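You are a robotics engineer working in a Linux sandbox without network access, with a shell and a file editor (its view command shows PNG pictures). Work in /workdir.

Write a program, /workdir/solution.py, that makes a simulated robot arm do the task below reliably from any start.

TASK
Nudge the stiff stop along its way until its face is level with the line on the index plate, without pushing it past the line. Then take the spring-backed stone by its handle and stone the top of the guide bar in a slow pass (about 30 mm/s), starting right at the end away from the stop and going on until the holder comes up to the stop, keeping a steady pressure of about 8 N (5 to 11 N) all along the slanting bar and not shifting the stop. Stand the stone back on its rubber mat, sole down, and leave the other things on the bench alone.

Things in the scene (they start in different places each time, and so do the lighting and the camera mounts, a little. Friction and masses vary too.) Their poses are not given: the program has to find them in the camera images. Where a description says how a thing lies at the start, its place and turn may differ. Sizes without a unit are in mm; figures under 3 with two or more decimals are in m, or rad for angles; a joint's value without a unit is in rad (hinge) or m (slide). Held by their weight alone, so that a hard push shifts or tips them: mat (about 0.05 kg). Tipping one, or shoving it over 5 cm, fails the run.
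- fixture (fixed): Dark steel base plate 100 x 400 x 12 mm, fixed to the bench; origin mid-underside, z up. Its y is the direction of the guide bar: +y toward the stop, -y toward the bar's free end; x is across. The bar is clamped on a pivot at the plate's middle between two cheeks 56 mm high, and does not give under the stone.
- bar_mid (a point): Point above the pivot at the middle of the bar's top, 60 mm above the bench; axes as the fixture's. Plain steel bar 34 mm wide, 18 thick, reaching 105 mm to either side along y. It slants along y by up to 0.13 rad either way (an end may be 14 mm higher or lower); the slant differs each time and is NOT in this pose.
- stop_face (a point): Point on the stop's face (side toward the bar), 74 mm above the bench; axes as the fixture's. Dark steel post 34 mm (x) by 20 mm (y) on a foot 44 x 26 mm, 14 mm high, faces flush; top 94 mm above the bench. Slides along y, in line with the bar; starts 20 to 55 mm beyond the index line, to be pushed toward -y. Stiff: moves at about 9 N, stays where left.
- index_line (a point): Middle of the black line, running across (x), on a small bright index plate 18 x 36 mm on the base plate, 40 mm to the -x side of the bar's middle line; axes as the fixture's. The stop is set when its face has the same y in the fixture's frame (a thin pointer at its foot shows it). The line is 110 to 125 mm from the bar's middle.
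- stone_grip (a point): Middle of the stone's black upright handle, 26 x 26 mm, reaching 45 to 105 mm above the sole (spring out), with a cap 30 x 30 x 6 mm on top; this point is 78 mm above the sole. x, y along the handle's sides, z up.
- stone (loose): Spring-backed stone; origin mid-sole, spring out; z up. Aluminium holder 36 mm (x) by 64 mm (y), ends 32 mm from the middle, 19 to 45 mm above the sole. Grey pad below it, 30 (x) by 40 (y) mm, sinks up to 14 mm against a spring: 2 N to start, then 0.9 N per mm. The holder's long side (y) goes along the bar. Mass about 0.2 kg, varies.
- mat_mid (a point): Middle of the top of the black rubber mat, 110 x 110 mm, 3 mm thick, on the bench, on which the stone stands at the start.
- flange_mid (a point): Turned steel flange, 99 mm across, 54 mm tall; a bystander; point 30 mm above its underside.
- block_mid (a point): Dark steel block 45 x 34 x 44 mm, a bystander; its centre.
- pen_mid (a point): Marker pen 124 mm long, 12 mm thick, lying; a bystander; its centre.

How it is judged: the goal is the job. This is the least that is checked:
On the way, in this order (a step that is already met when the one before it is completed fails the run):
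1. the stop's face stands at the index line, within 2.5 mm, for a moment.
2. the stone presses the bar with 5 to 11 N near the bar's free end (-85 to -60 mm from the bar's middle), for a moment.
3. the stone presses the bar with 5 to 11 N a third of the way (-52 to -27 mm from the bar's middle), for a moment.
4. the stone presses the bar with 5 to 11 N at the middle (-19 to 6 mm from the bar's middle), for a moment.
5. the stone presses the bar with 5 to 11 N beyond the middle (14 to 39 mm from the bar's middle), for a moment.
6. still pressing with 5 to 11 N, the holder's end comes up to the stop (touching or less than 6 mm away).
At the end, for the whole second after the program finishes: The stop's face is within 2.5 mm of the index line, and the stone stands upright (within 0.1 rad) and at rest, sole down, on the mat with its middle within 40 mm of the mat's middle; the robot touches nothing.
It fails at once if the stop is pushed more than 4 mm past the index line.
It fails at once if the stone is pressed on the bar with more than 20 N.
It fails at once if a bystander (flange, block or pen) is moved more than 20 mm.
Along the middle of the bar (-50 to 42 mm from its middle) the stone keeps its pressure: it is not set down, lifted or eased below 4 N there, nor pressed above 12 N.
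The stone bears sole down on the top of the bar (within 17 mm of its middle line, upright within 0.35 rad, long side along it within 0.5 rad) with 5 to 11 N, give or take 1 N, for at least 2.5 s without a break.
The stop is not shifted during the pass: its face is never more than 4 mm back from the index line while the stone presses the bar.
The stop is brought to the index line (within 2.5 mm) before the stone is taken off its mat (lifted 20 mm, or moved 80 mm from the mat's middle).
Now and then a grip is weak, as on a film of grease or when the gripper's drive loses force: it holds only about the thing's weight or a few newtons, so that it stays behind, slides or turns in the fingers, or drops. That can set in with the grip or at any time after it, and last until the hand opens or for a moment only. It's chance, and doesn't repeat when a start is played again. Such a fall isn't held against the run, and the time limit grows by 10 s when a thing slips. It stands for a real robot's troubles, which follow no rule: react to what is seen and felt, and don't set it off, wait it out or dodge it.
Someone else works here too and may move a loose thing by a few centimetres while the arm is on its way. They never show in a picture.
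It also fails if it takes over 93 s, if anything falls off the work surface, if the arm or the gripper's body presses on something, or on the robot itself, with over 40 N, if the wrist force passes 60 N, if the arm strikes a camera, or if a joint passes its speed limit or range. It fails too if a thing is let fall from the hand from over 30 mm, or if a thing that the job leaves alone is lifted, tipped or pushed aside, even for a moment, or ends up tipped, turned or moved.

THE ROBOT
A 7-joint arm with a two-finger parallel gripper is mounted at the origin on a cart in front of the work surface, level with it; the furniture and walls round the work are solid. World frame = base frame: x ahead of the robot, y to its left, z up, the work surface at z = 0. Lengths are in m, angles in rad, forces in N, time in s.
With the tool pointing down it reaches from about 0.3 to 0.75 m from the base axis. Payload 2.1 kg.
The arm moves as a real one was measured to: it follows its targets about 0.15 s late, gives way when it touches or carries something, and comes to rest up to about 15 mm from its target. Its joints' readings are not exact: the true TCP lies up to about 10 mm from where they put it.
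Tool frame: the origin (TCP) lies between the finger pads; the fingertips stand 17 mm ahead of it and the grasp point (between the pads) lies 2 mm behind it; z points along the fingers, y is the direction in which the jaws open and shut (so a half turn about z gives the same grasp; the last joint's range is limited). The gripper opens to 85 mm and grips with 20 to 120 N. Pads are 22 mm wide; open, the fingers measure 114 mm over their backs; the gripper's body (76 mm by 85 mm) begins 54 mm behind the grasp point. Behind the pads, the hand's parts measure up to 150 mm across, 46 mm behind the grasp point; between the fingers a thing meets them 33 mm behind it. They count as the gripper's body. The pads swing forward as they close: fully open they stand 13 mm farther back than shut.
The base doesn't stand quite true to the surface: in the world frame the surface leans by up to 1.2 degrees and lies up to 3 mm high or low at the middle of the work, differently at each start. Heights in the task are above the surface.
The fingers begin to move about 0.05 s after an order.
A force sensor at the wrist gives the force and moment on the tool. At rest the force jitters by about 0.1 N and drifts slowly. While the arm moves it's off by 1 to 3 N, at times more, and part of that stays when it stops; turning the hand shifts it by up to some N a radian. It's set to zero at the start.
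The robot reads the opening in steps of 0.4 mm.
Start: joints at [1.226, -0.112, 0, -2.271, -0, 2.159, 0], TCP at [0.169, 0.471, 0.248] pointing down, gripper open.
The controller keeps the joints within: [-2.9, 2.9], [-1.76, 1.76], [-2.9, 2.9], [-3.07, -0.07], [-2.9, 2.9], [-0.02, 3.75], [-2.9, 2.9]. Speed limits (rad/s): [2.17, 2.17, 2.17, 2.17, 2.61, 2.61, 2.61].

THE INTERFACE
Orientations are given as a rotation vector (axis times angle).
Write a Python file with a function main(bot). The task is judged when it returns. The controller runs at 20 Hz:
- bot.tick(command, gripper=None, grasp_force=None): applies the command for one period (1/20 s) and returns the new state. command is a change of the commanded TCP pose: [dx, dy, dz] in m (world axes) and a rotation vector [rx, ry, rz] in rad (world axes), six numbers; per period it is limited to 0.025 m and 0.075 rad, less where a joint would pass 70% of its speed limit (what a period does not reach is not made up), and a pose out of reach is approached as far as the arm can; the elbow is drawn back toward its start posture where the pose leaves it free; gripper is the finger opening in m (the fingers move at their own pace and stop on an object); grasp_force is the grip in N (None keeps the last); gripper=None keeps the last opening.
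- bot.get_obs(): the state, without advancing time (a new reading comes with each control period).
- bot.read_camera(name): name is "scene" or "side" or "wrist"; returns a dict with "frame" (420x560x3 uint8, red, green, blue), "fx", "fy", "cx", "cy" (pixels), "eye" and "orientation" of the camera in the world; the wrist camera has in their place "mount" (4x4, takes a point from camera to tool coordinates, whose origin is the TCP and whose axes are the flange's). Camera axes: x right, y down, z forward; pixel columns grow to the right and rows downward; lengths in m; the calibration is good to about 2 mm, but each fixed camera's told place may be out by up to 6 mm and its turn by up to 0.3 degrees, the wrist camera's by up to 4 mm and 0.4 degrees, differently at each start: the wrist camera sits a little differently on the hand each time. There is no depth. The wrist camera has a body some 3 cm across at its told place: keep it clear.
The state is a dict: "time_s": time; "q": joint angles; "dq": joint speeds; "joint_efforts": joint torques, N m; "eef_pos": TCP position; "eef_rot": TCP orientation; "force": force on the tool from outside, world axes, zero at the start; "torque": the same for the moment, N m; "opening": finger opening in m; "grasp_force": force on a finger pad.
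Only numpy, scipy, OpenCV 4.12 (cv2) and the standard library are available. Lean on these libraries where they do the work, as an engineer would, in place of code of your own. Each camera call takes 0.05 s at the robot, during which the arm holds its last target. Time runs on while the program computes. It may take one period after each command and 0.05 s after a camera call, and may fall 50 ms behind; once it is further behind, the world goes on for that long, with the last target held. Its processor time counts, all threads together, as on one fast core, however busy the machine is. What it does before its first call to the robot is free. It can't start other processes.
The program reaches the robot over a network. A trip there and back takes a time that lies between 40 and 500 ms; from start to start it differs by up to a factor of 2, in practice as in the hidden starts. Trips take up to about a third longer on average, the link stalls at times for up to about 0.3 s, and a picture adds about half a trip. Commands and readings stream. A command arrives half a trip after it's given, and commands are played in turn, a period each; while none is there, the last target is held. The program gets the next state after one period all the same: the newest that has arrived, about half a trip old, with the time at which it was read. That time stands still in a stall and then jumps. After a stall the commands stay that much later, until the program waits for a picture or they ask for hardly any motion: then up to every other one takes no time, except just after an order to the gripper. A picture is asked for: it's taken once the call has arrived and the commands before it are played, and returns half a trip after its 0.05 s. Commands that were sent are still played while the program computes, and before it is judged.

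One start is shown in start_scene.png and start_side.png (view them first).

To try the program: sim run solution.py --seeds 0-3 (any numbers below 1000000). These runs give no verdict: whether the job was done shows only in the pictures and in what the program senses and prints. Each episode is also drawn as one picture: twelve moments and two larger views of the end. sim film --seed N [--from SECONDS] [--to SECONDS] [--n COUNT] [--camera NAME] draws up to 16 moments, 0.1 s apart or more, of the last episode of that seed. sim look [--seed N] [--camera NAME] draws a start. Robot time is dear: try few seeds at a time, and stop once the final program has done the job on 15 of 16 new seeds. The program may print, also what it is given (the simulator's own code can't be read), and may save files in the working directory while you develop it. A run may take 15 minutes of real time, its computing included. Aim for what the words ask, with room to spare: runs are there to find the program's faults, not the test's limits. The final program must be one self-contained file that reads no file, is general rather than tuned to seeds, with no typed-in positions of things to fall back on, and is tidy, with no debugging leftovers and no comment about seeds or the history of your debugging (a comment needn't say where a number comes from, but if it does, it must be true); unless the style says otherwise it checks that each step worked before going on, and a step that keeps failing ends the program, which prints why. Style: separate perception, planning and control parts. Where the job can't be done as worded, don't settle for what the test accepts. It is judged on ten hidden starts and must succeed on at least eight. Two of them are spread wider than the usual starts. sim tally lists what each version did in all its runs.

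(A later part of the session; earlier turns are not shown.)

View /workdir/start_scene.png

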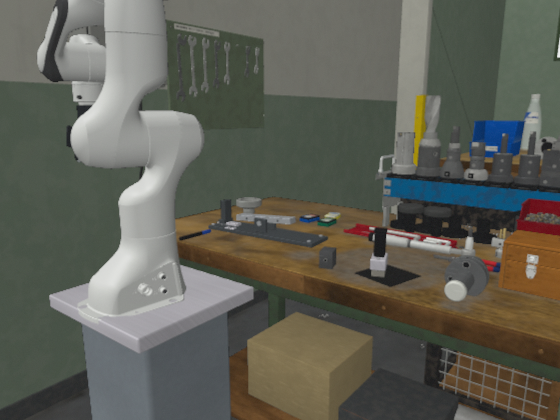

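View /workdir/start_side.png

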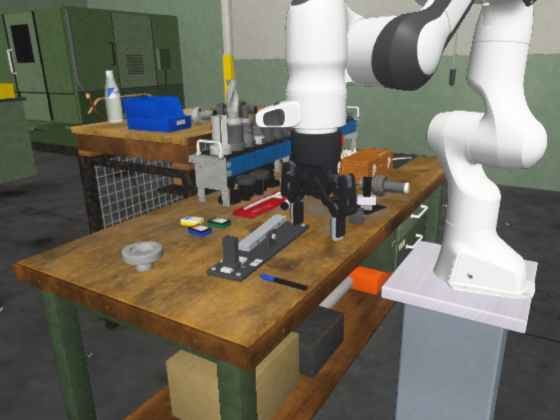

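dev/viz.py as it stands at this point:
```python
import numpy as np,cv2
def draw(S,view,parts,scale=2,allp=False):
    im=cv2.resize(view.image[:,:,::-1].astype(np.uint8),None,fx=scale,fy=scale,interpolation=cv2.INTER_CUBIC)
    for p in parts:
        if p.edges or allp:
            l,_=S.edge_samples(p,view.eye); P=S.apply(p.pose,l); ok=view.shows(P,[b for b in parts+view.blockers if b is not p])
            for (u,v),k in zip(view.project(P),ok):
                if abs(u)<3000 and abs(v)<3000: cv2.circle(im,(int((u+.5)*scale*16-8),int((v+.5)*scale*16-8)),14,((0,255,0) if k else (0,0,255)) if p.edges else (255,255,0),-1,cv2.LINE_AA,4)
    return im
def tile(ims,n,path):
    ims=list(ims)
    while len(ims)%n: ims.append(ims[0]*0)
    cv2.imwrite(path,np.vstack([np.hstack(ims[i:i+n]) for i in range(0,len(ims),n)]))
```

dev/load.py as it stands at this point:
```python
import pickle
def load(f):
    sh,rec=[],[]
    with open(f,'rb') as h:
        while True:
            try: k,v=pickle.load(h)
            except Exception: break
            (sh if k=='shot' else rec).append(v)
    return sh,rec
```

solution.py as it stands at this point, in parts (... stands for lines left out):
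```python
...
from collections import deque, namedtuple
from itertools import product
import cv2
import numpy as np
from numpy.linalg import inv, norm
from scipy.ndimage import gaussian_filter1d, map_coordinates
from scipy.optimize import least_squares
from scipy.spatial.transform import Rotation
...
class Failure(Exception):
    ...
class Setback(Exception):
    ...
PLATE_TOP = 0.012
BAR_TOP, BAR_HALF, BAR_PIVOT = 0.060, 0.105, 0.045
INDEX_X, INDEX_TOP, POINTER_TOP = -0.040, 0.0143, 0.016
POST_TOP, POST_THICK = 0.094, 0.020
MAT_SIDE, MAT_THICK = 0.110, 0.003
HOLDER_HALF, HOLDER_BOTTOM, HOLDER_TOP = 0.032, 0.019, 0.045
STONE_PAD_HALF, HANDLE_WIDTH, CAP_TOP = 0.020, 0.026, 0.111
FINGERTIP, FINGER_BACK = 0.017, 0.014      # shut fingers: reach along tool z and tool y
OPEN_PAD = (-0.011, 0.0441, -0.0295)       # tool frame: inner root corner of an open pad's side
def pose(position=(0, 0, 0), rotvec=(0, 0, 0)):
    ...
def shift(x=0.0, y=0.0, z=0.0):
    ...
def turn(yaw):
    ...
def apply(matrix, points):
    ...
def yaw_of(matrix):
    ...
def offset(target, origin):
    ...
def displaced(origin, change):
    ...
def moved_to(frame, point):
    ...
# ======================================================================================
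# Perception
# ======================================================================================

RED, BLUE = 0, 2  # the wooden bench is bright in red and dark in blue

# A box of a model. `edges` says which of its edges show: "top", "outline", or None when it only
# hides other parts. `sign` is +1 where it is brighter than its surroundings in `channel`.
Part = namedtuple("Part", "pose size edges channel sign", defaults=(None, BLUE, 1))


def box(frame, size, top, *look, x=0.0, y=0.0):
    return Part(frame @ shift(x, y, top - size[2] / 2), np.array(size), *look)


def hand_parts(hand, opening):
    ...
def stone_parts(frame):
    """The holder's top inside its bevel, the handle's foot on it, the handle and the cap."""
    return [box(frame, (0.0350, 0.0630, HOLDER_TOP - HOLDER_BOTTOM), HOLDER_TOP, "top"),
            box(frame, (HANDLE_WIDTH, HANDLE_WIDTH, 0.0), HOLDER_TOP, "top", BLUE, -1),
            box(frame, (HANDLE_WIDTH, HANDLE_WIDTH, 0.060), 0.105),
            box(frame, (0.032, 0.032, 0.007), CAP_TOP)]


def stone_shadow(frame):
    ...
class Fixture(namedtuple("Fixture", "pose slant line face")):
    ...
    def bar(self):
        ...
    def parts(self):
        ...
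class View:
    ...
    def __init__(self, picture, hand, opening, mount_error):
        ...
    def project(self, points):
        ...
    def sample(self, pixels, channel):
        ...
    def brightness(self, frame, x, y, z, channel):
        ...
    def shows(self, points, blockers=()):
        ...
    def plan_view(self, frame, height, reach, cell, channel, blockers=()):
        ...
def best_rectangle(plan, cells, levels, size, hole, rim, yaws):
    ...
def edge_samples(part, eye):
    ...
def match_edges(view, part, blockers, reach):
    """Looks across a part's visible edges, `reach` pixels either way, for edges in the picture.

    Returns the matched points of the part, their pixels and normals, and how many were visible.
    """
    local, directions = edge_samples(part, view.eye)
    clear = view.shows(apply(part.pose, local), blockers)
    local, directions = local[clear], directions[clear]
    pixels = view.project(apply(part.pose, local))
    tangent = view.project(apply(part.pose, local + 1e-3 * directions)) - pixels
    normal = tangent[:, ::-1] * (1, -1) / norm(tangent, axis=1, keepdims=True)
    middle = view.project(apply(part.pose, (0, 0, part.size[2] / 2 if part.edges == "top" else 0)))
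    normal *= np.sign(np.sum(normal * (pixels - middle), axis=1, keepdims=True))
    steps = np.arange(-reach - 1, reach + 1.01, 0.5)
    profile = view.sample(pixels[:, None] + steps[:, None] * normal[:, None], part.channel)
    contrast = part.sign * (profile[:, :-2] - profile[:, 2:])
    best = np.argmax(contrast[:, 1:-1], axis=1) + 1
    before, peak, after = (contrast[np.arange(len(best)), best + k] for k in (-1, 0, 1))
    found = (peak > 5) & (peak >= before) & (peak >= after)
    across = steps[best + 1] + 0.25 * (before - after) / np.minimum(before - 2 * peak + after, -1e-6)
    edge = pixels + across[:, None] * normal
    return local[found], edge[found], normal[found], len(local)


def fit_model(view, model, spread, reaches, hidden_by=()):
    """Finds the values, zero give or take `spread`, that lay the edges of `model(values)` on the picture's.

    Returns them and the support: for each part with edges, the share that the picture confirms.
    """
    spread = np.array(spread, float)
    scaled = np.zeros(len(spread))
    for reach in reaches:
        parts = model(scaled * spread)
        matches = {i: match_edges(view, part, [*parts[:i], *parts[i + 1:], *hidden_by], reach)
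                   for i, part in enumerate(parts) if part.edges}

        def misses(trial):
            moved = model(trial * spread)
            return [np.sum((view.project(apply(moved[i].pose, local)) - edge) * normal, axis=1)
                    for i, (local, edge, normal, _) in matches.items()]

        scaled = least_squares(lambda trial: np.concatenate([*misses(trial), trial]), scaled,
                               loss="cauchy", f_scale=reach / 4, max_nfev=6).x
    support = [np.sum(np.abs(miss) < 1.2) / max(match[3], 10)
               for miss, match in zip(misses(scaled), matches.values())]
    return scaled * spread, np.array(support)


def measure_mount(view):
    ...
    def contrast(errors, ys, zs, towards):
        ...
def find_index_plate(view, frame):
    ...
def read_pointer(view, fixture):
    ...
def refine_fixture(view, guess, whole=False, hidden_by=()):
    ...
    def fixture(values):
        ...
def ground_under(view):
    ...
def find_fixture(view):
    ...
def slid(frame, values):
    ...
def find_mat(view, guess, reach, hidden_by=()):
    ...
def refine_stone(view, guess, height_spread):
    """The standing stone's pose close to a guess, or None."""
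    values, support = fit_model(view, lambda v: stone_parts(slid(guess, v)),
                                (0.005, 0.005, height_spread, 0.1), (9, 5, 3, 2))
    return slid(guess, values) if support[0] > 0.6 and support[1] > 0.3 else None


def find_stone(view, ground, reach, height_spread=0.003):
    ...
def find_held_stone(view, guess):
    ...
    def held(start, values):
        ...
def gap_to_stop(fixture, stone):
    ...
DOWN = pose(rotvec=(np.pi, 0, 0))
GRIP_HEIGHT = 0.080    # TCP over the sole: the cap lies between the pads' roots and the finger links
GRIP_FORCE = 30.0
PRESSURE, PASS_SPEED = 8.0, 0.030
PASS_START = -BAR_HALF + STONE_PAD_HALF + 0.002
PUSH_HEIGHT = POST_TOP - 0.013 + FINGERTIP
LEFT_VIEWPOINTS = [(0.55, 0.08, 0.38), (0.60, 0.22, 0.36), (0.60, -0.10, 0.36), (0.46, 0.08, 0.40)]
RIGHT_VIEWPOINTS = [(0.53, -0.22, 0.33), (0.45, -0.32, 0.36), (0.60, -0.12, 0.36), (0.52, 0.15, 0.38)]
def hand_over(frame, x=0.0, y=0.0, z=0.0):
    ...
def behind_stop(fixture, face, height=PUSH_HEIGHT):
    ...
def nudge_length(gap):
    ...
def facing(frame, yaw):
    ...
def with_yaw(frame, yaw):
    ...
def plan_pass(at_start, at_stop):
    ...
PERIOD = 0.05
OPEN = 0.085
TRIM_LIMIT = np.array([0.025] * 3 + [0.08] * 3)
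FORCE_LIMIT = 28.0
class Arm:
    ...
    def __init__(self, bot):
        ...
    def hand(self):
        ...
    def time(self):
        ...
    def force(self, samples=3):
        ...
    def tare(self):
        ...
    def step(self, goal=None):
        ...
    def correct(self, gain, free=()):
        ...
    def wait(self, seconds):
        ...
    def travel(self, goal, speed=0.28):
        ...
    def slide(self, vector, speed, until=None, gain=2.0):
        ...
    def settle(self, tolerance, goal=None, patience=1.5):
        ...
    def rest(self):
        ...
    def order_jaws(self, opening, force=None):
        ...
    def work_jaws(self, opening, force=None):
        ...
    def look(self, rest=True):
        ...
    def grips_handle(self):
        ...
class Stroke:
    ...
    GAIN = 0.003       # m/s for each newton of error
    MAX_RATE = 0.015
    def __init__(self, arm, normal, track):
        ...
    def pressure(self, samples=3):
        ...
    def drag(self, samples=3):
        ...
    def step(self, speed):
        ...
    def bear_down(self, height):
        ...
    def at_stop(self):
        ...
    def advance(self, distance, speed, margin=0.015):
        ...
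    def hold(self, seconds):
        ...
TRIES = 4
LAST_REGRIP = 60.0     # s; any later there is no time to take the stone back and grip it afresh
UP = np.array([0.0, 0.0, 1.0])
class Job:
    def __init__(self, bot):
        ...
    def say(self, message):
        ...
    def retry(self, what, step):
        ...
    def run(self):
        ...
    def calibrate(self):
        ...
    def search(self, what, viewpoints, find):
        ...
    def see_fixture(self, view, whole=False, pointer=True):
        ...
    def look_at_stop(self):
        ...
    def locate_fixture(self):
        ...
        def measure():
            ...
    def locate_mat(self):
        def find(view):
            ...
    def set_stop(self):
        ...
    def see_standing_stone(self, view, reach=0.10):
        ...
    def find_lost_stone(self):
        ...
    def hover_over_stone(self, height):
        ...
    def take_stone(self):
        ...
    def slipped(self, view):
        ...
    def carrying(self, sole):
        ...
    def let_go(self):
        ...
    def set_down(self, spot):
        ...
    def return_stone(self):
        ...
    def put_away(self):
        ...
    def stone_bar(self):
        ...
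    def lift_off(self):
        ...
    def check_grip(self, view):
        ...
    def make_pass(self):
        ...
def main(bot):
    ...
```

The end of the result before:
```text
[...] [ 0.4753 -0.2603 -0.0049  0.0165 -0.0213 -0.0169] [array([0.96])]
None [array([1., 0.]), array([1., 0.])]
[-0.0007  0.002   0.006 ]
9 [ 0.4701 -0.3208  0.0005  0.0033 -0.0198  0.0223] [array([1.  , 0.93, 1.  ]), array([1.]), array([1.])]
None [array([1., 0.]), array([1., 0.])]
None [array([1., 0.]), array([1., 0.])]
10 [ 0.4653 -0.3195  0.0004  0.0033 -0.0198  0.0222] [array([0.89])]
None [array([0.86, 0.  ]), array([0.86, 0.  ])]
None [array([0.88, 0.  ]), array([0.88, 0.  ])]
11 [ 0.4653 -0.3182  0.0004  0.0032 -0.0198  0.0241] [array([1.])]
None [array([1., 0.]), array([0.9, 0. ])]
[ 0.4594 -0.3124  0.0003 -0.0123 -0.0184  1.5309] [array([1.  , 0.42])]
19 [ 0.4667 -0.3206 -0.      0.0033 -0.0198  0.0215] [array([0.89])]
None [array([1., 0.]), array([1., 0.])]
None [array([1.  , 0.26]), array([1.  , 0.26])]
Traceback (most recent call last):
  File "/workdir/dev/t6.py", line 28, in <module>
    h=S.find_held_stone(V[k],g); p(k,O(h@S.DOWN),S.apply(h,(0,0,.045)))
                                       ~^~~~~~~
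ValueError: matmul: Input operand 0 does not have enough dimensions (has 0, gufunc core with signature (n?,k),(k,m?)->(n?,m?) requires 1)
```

```bash
cd /workdir; cat > dev/t7.py <<'E'
import glob,sys,numpy as np,cv2
from viz import *
from load import load
sys.path.insert(0,'.'); import solution as S
np.set_printoptions(precision=4,suppress=True,linewidth=200)
sh,_=load(sorted(glob.glob('data/run_*'))[0])
m=S.measure_mount(S.View(sh[0][0],np.eye(4),0,np.zeros(3)))
V=[S.View(c,S.pose(o['eef_pos'],o['eef_rot']),o['opening'],m) for c,o,_ in sh]
ims=[]
for k in (10,11,12):
    v=V[k]; g=S.pose((0.4594,-0.3124,0.0003),(0.0033,-0.0198,0))@S.turn(-1.615)
    val,sup=S.fit_model(v,lambda x:[p for i,p in enumerate(S.stone_parts(S.slid(g,x))) if i!=1],(.005,.005,0,.1),(9,5,3,2)); T=S.slid(g,val); print(val,sup)
    x,y=np.meshgrid(np.arange(-.035,.03,.0001),np.arange(-.04,.04,.0001),indexing='ij')
    im=np.stack([v.brightness(T,x,y,.045,c) for c in (2,1,0)],-1).astype(np.uint8).copy()
    for a,b in ((18,32),(13,13)): cv2.rectangle(im,(400-b*10,350-a*10),(400+b*10,350+a*10),(0,255,0))
    ims.append(im)
tile(ims,2,'pics/d.png')
E
python3 dev/t7.py
```

View /workdir/pics/d.png

```text
[-0.0027  0.0001  0.     -0.0015] [0.875]
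[-0.     -0.0002  0.      0.0046] [1.]
[-0.0016 -0.0001  0.      0.0073] [0.8302]
```

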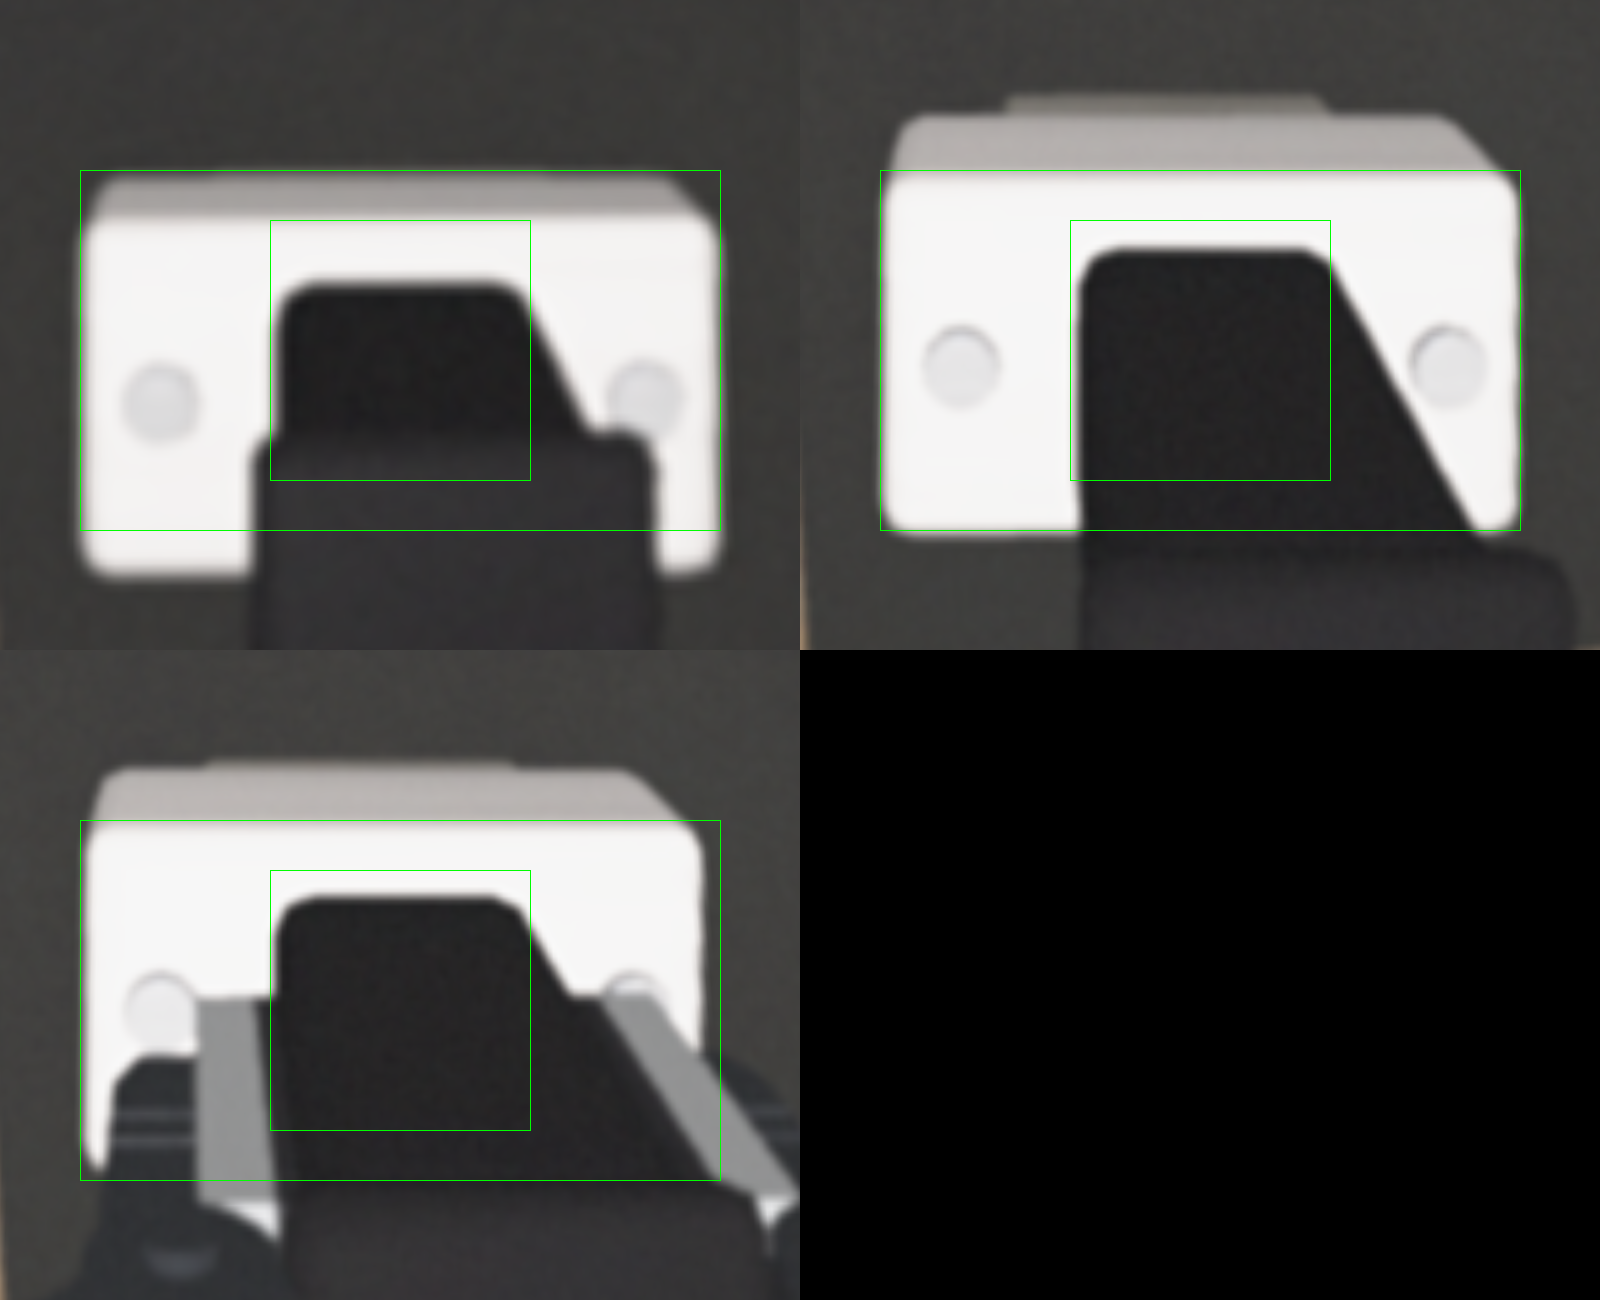

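```bash
cd /workdir; python3 - <<'E'
s=open('solution.py').read()
s=s.replace('''    """The holder's top inside its bevel, the handle's foot on it, the handle and the cap."""
    return [box(frame, (0.0350, 0.0630, HOLDER_TOP - HOLDER_BOTTOM), HOLDER_TOP, "top"),
            box(frame, (HANDLE_WIDTH, HANDLE_WIDTH, 0.0), HOLDER_TOP, "top", BLUE, -1),
            box(frame, (HANDLE_WIDTH, HANDLE_WIDTH, 0.060), 0.105),''','''    """The holder's top inside its bevel, the handle's rounded foot, the handle and the cap."""
    return [box(frame, (0.0352, 0.0632, HOLDER_TOP - HOLDER_BOTTOM), HOLDER_TOP, "top", BLUE, 1, True),
            box(frame, (0.0236, 0.0236, 0.0), HOLDER_TOP + 0.0025, "top", BLUE, -1),
            box(frame, (0.0236, 0.0236, 0.060), 0.105),''')
s=s.replace('''`channel`.
Part = namedtuple("Part", "pose size edges channel sign", defaults=(None, BLUE, 1))''','''`channel`.
# `bright_sides` marks a part whose sides may be mistaken for more of its top.
Part = namedtuple("Part", "pose size edges channel sign bright_sides", defaults=(None, BLUE, 1, False))''')
s=s.replace('''    edge = pixels + across[:, None] * normal
    return local''','''    edge = pixels + across[:, None] * normal
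    if part.bright_sides and reach > 2:
        below = view.project(apply(part.pose, local - (0, 0, part.size[2])))
        found &= np.sum((below - pixels) * normal, axis=1) < 1.5
    return local''')
s=s.replace("(9, 5, 3, 2))","(9, 6, 3, 2))")
open('solution.py','w').write(s)
E
OMP_NUM_THREADS=1 python3 dev/t6.py
```

```text
[-0.0007  0.002   0.0062]
[ 0.5832  0.0034  0.0025  0.007  -0.0191 -0.3012] 0.0902330402647945 0.12425791978725723 0.1661789324786464 [array([0.99, 0.95, 1.  ])]
[ 0.469  -0.3227  0.0009  0.0039 -0.0199  0.0179] [array([1.])]
[ 0.4626 -0.3165  0.0036 -0.012  -0.0189  1.5301] [array([1., 1.])]
[-0.0002 -0.002   0.0054]
[ 0.5892  0.1443 -0.0015 -0.0061 -0.0024  0.0903] -0.045847730925544755 0.11049585885846962 0.15146864833314658 [array([0.99, 0.92, 1.  ])]
[ 0.5095 -0.2501  0.0021 -0.0059 -0.0028 -0.0649] [array([0.98])]
None [array([1., 0.]), array([1., 0.])]
[0.0016 0.0007 0.0064]
[ 0.5725  0.1181 -0.0016  0.0009 -0.0397 -0.0654] -0.019894470219176404 0.11183700078789194 0.1554778705965278 [array([1.  , 0.91, 1.  ])]
[ 0.4375 -0.2044 -0.0062 -0.002  -0.0397  0.0795] [array([1.])]
None [array([1., 0.]), array([1., 0.])]
[-0.0018  0.0009  0.0041]
[ 0.5602  0.1119  0.0002  0.0137 -0.0198 -0.2746] -0.013947378609798021 0.12011315066609198 0.1540204482840169 [array([1. , 0.9, 1. ])]
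[ 0.503  -0.2256 -0.004   0.0098 -0.0219  0.0975] [array([0.86])]
[ 0.5284 -0.2331  0.0003  0.0118 -0.021  -0.0854] [array([1., 1.])]
[0.0024 0.0007 0.0019]
[ 0.5054  0.0516  0.0008 -0.0028 -0.0102 -0.2722] -0.013269212676623383 0.1184490514401519 0.15128022720330983 [array([0.97, 0.87, 1.  ])]
[ 0.4589 -0.2786  0.0052 -0.0054 -0.0091  0.251 ] [array([0.97])]
[ 0.4642 -0.2893  0.0153  0.0007 -0.0109 -0.943 ] [array([1., 1.])]
[0.004  0.0014 0.0029]
[ 0.4764  0.146  -0.001   0.0183 -0.0198 -0.1925] -0.014060710801032895 0.1251514043707673 0.14783357090564803 [array([0.99, 0.87, 1.  ])]
[ 0.4753 -0.2603 -0.0049  0.0165 -0.0213 -0.0169] [array([0.96])]
[ 0.4569 -0.2591  0.0038  0.0043 -0.0277  0.997 ] [array([1., 1.])]
[-0.0007  0.002   0.006 ]
9 [ 0.4701 -0.3208  0.0005  0.0033 -0.0198  0.0223] [array([1.  , 0.93, 1.  ]), array([1.]), array([1.])]
[ 0.4639 -0.3148  0.0026 -0.0123 -0.0184  1.5299] [array([1., 1.])]
[ 0.4638 -0.3152  0.0004 -0.0123 -0.0184  1.5297] [array([1., 1.])]
10 [ 0.4653 -0.3195  0.0004  0.0033 -0.0198  0.0222] [array([0.89])]
[ 0.4593 -0.3137  0.0017  0.0186 -0.0125 -1.6113] [array([1., 1.])]
[ 0.4594 -0.3139  0.0003  0.0186 -0.0125 -1.6102] [array([1., 1.])]
11 [ 0.4653 -0.3182  0.0004  0.0032 -0.0198  0.0241] [array([1.])]
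[ 0.4591 -0.3123  0.0011 -0.0124 -0.0184  1.5324] [array([1., 1.])]
[ 0.4591 -0.3125  0.0003 -0.0123 -0.0184  1.5285] [array([1., 1.])]
19 [ 0.4667 -0.3206 -0.      0.0033 -0.0198  0.0215] [array([0.89])]
[ 0.4666 -0.3219  0.0015  0.0062 -0.0191 -0.2793] [array([1., 1.])]
[ 0.467  -0.3219 -0.      0.0062 -0.0191 -0.276 ] [array([1., 1.])]
12 [-0.0017 -0.0002  0.0855  0.0003 -0.0197 -0.0023] [-0.0008 -0.0002  0.0405] [array([1., 1.])]
13 [-0.0011 -0.      0.089   0.0002 -0.0112 -0.0054] [-0.0006 -0.      0.044 ] [array([1.  , 0.86])]
14 [-0.0002 -0.0002  0.0897  0.0002 -0.0027 -0.0044] [-0.0001 -0.0002  0.0447] [array([1.  , 0.79])]
15 [-0.     -0.0003  0.0901 -0.0001 -0.0002 -0.002 ] [ 0.     -0.0003  0.0451] [array([1.  , 0.79])]
16 [-0.0001 -0.0002  0.0899 -0.0001 -0.0012 -0.0018] [-0.0001 -0.0002  0.0449] [array([1.  , 0.79])]
17 [-0.0001 -0.0002  0.09   -0.0002 -0.0011 -0.003 ] [-0.     -0.0002  0.045 ] [array([1.  , 0.79])]
18 [-0.0013 -0.0002  0.089   0.0002 -0.0137 -0.0065] [-0.0006 -0.0002  0.044 ] [array([1.  , 0.79])]
1 None 0.7199161052703857 [array([0.09, 0.13]), array([0.08, 0.12]), array([0.08, 0.13]), array([0.12, 0.19]), array([0.13, 0.23]), array([0.05, 0.79]), array([0.08, 0.14]), array([0.07, 0.09]), array([0.14, 0.  ]), array([0.15, 0.09])]
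9 None 0.723132848739624 [array([0.02, 0.27]), array([0.02, 0.27]), array([0.02, 0.27]), array([0.04, 0.41]), array([0.  , 0.17]), array([0.02, 0.33]), array([0.16, 0.41]), array([0.1 , 0.23]), array([0.11, 0.  ]), array([0.02, 0.08])]
10 None 0.6396310329437256 [array([0.03, 0.09]), array([0.03, 0.09]), array([0.03, 0.09]), array([0.11, 0.05]), array([0.02, 0.  ]), array([0.04, 0.06]), array([0.1 , 0.14]), array([0.12, 0.14]), array([0., 0.]), array([0., 0.])]
```

```bash
cd /workdir; python3 - <<'E'
s=open('solution.py').read()
s=s.replace('''    Returns them and the support: for each part with edges, the share that the picture confirms.
''','''    Returns them and the support: for each part with edges, the share of its visible edges that the
    picture confirms, or NaN if hardly any are visible.
''')
s=s.replace('''    support = [np.sum(np.abs(miss) < 1.2) / max(match[3], 10)
               for miss, match in zip(misses(scaled), matches.values())]''','''    support = [np.sum(np.abs(miss) < 1.2) / visible if visible >= 6 else np.nan
               for miss, (*_, visible) in zip(misses(scaled), matches.values())]''')
s=s.replace("support[0] > 0.6 and support[1] > 0.3 else","support[0] > 0.6 and not support[1] < 0.3 else")
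open('solution.py','w').write(s)
E
cat > dev/x_touch.py <<'E'

def main(bot):
    job = Job(bot); arm = job.arm
    job.calibrate()
    job.fixture, _ = job.search("the fixture", LEFT_VIEWPOINTS, find_fixture)
    job.locate_mat()
    job.hover_over_stone(0.143)
    arm.settle(0.003, hand_over(job.stone, z=0.143))
    arm.slide(job.stone[:3, 2] * (0.088 - 0.143), 0.05)
    v = arm.look(); st = refine_stone(v, job.stone, 0.0); print(offset(st, job.stone), offset(refine_stone(v, job.stone, 0.01), job.stone))
    h = lambda: 1e3 * (inv(st) @ arm.hand)[:3, 3]
    for op in (0.0268, 0.0285):
        arm.settle(0.0007, hand_over(st, z=0.088)); arm.work_jaws(op, 20); arm.rest(); arm.tare()
        for sg, lim in ((1, 1.2), (-1, 2.0)):
            out = []
            def u():
                out.append((h()[2], arm.force(1)[2], arm.force(1)[:2] @ st[:2, 1])); return -sg * arm.force(3)[2] > lim and len(out) > 12
            arm.slide(sg * UP * 0.04, 0.007, u, gain=1)
            print('open', arm.state['opening'], h(), ' '.join('%.1f:%.1f/%.1f' % o for o in out[::3]))
            arm.settle(0.001, hand_over(st, z=0.088))
    for z in (0.088, 0.085, 0.083):
        arm.work_jaws(0.036); arm.settle(0.0007, hand_over(st, z=z)); arm.rest(); arm.tare(); a = h()
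        arm.work_jaws(0.0, 30)
        print(a, h(), arm.state['opening'], arm.state['grasp_force'], arm.force(), offset(find_held_stone(arm.look(), inv(arm.hand) @ st) @ DOWN, np.eye(4)))
E
cat solution.py dev/x_touch.py dev/z_rec.py > dev/v2.py; sim run dev/v2.py --seeds 1,4
```

```text
seed 1: stopped at 30.49 s: the arm or the gripper's body pressed on something with over 40 N (gripper body on stone_c2) (30.49 s, 0.46 s of it while the program computed)
  peaks (forces smoothed over 0.04 s; joint_speed as a share of its limit): {'wrist_N': 2.41, 'joint_speed': 0.44}
  printed:
    data/run_21762100.pkl
    mount [-0.0002 -0.002   0.0054]
          fit n=4 [1.   0.55]
          fit n=4 [1.   0.55]
    [-0.0004  0.0008 -0.     -0.      0.      0.0031] [-0.0005  0.0009  0.0003 -0.      0.      0.0029]
    open 0.026775 [ 1.2984  0.9567 88.4339] 87.9:0.1/-0.1 87.9:-0.3/-0.1 87.9:-0.6/-0.2 87.9:-1.2/-0.3 88.1:-0.8/-0.7 88.4:-1.3/-0.4
    open 0.026775 [-0.3859  0.1846 85.6549] 87.7:1.2/-0.8 87.6:1.1/-0.5 87.4:1.3/-0.3 86.9:1.3/-0.4 86.2:1.4/-0.0 85.7:2.1/0.1
    open 0.028560000000000002 [ 0.0619 -0.3711 90.5021] 89.4:0.0/0.0 89.4:-0.2/-0.0 90.1:0.0/0.0 90.4:-1.3/-0.2 90.5:-2.4/-0.1
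    open 0.028560000000000002 [-0.4114 -0.0871 79.9381] 87.9:0.7/1.0 87.8:0.5/0.6 86.9:0.4/0.3 85.4:0.0/0.7 84.2:0.0/0.7 83.3:0.4/0.6 82.3:0.8/0.5 81.6:1.2/0.4 81.0:1.4/0.9 80.4:2.0/1.1
          fit n=6 [1.   0.73]
          fit n=6 [1.   0.73]
          fit n=6 [1.   0.73]
          fit n=6 [1.   0.73]
          fit n=6 [0.33 0.  ]
          fit n=6 [1.   0.73]
          fit n=6 [0.68 0.  ]
          fit n=6 [0.37 0.  ]
          fit n=6 [0.22 0.  ]
          fit n=6 [0.26 0.  ]
    [-0.3526 -0.4327 88.4401] [-0.4081 -0.3551 88.449 ] 0.026061 24.77671272587031 [ 0.4321 -0.0832  0.3301] [-0.0012  0.0001  0.0882  0.0015 -0.0002 -0.0094]
seed 4: stopped at 30.65 s: the arm or the gripper's body pressed on something with over 40 N (gripper body on stone_c2) (30.65 s, 0.42 s of it while the program computed)
  peaks (forces smoothed over 0.04 s; joint_speed as a share of its limit): {'wrist_N': 4.75, 'joint_speed': 0.36}
  printed:
    data/run_21762073.pkl
    mount [0.0022 0.0007 0.0015]
          fit n=4 [0.85 0.53]
    [-0.0005  0.0012 -0.      0.     -0.     -0.0015] [-0.0008  0.0016  0.0019  0.0001 -0.     -0.0082]
    open 0.026775 [ 0.937   0.4392 90.7593] 88.1:-0.1/0.1 88.1:-0.3/0.1 88.2:-0.7/0.1 89.0:-0.8/-0.0 90.0:-0.9/-0.3 90.8:-1.8/-0.3
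    open 0.026775 [-1.4161 -0.3484 86.1417] 88.0:1.3/0.4 88.0:1.3/0.5 87.4:1.7/0.3 86.8:2.1/0.5 86.1:2.3/0.5
    open 0.028560000000000002 [-0.0009 -0.6794 90.7923] 87.7:0.1/-0.0 87.7:-0.0/-0.0 88.1:-0.3/-0.1 89.2:-0.3/-0.1 90.3:-0.4/-0.1 90.7:-1.1/-0.0
    open 0.028560000000000002 [ 0.5822  0.5395 79.9434] 87.3:0.0/-0.2 87.4:0.1/-0.0 87.5:0.2/-0.0 87.1:0.7/0.0 86.0:0.1/0.2 84.8:-0.2/0.5 83.8:0.1/0.6 82.8:0.2/0.4 82.1:0.8/0.4 81.6:0.9/0.4 81.0:1.5/0.8 80.3:1.9/0.5
          fit n=6 [1.   0.08]
          fit n=6 [1.   0.08]
    [-0.9526 -0.2931 88.2471] [-1.0009 -0.0857 88.2977] 0.026418 21.122433794662356 [0.2706 0.113  0.0544] [-0.0042 -0.      0.0863  0.0011 -0.0988 -0.0063]
seed 1 drawn, picture: /workdir/pics/film_11_1.png
seed 4 drawn, picture: /workdir/pics/film_11_4.png
2 run
```

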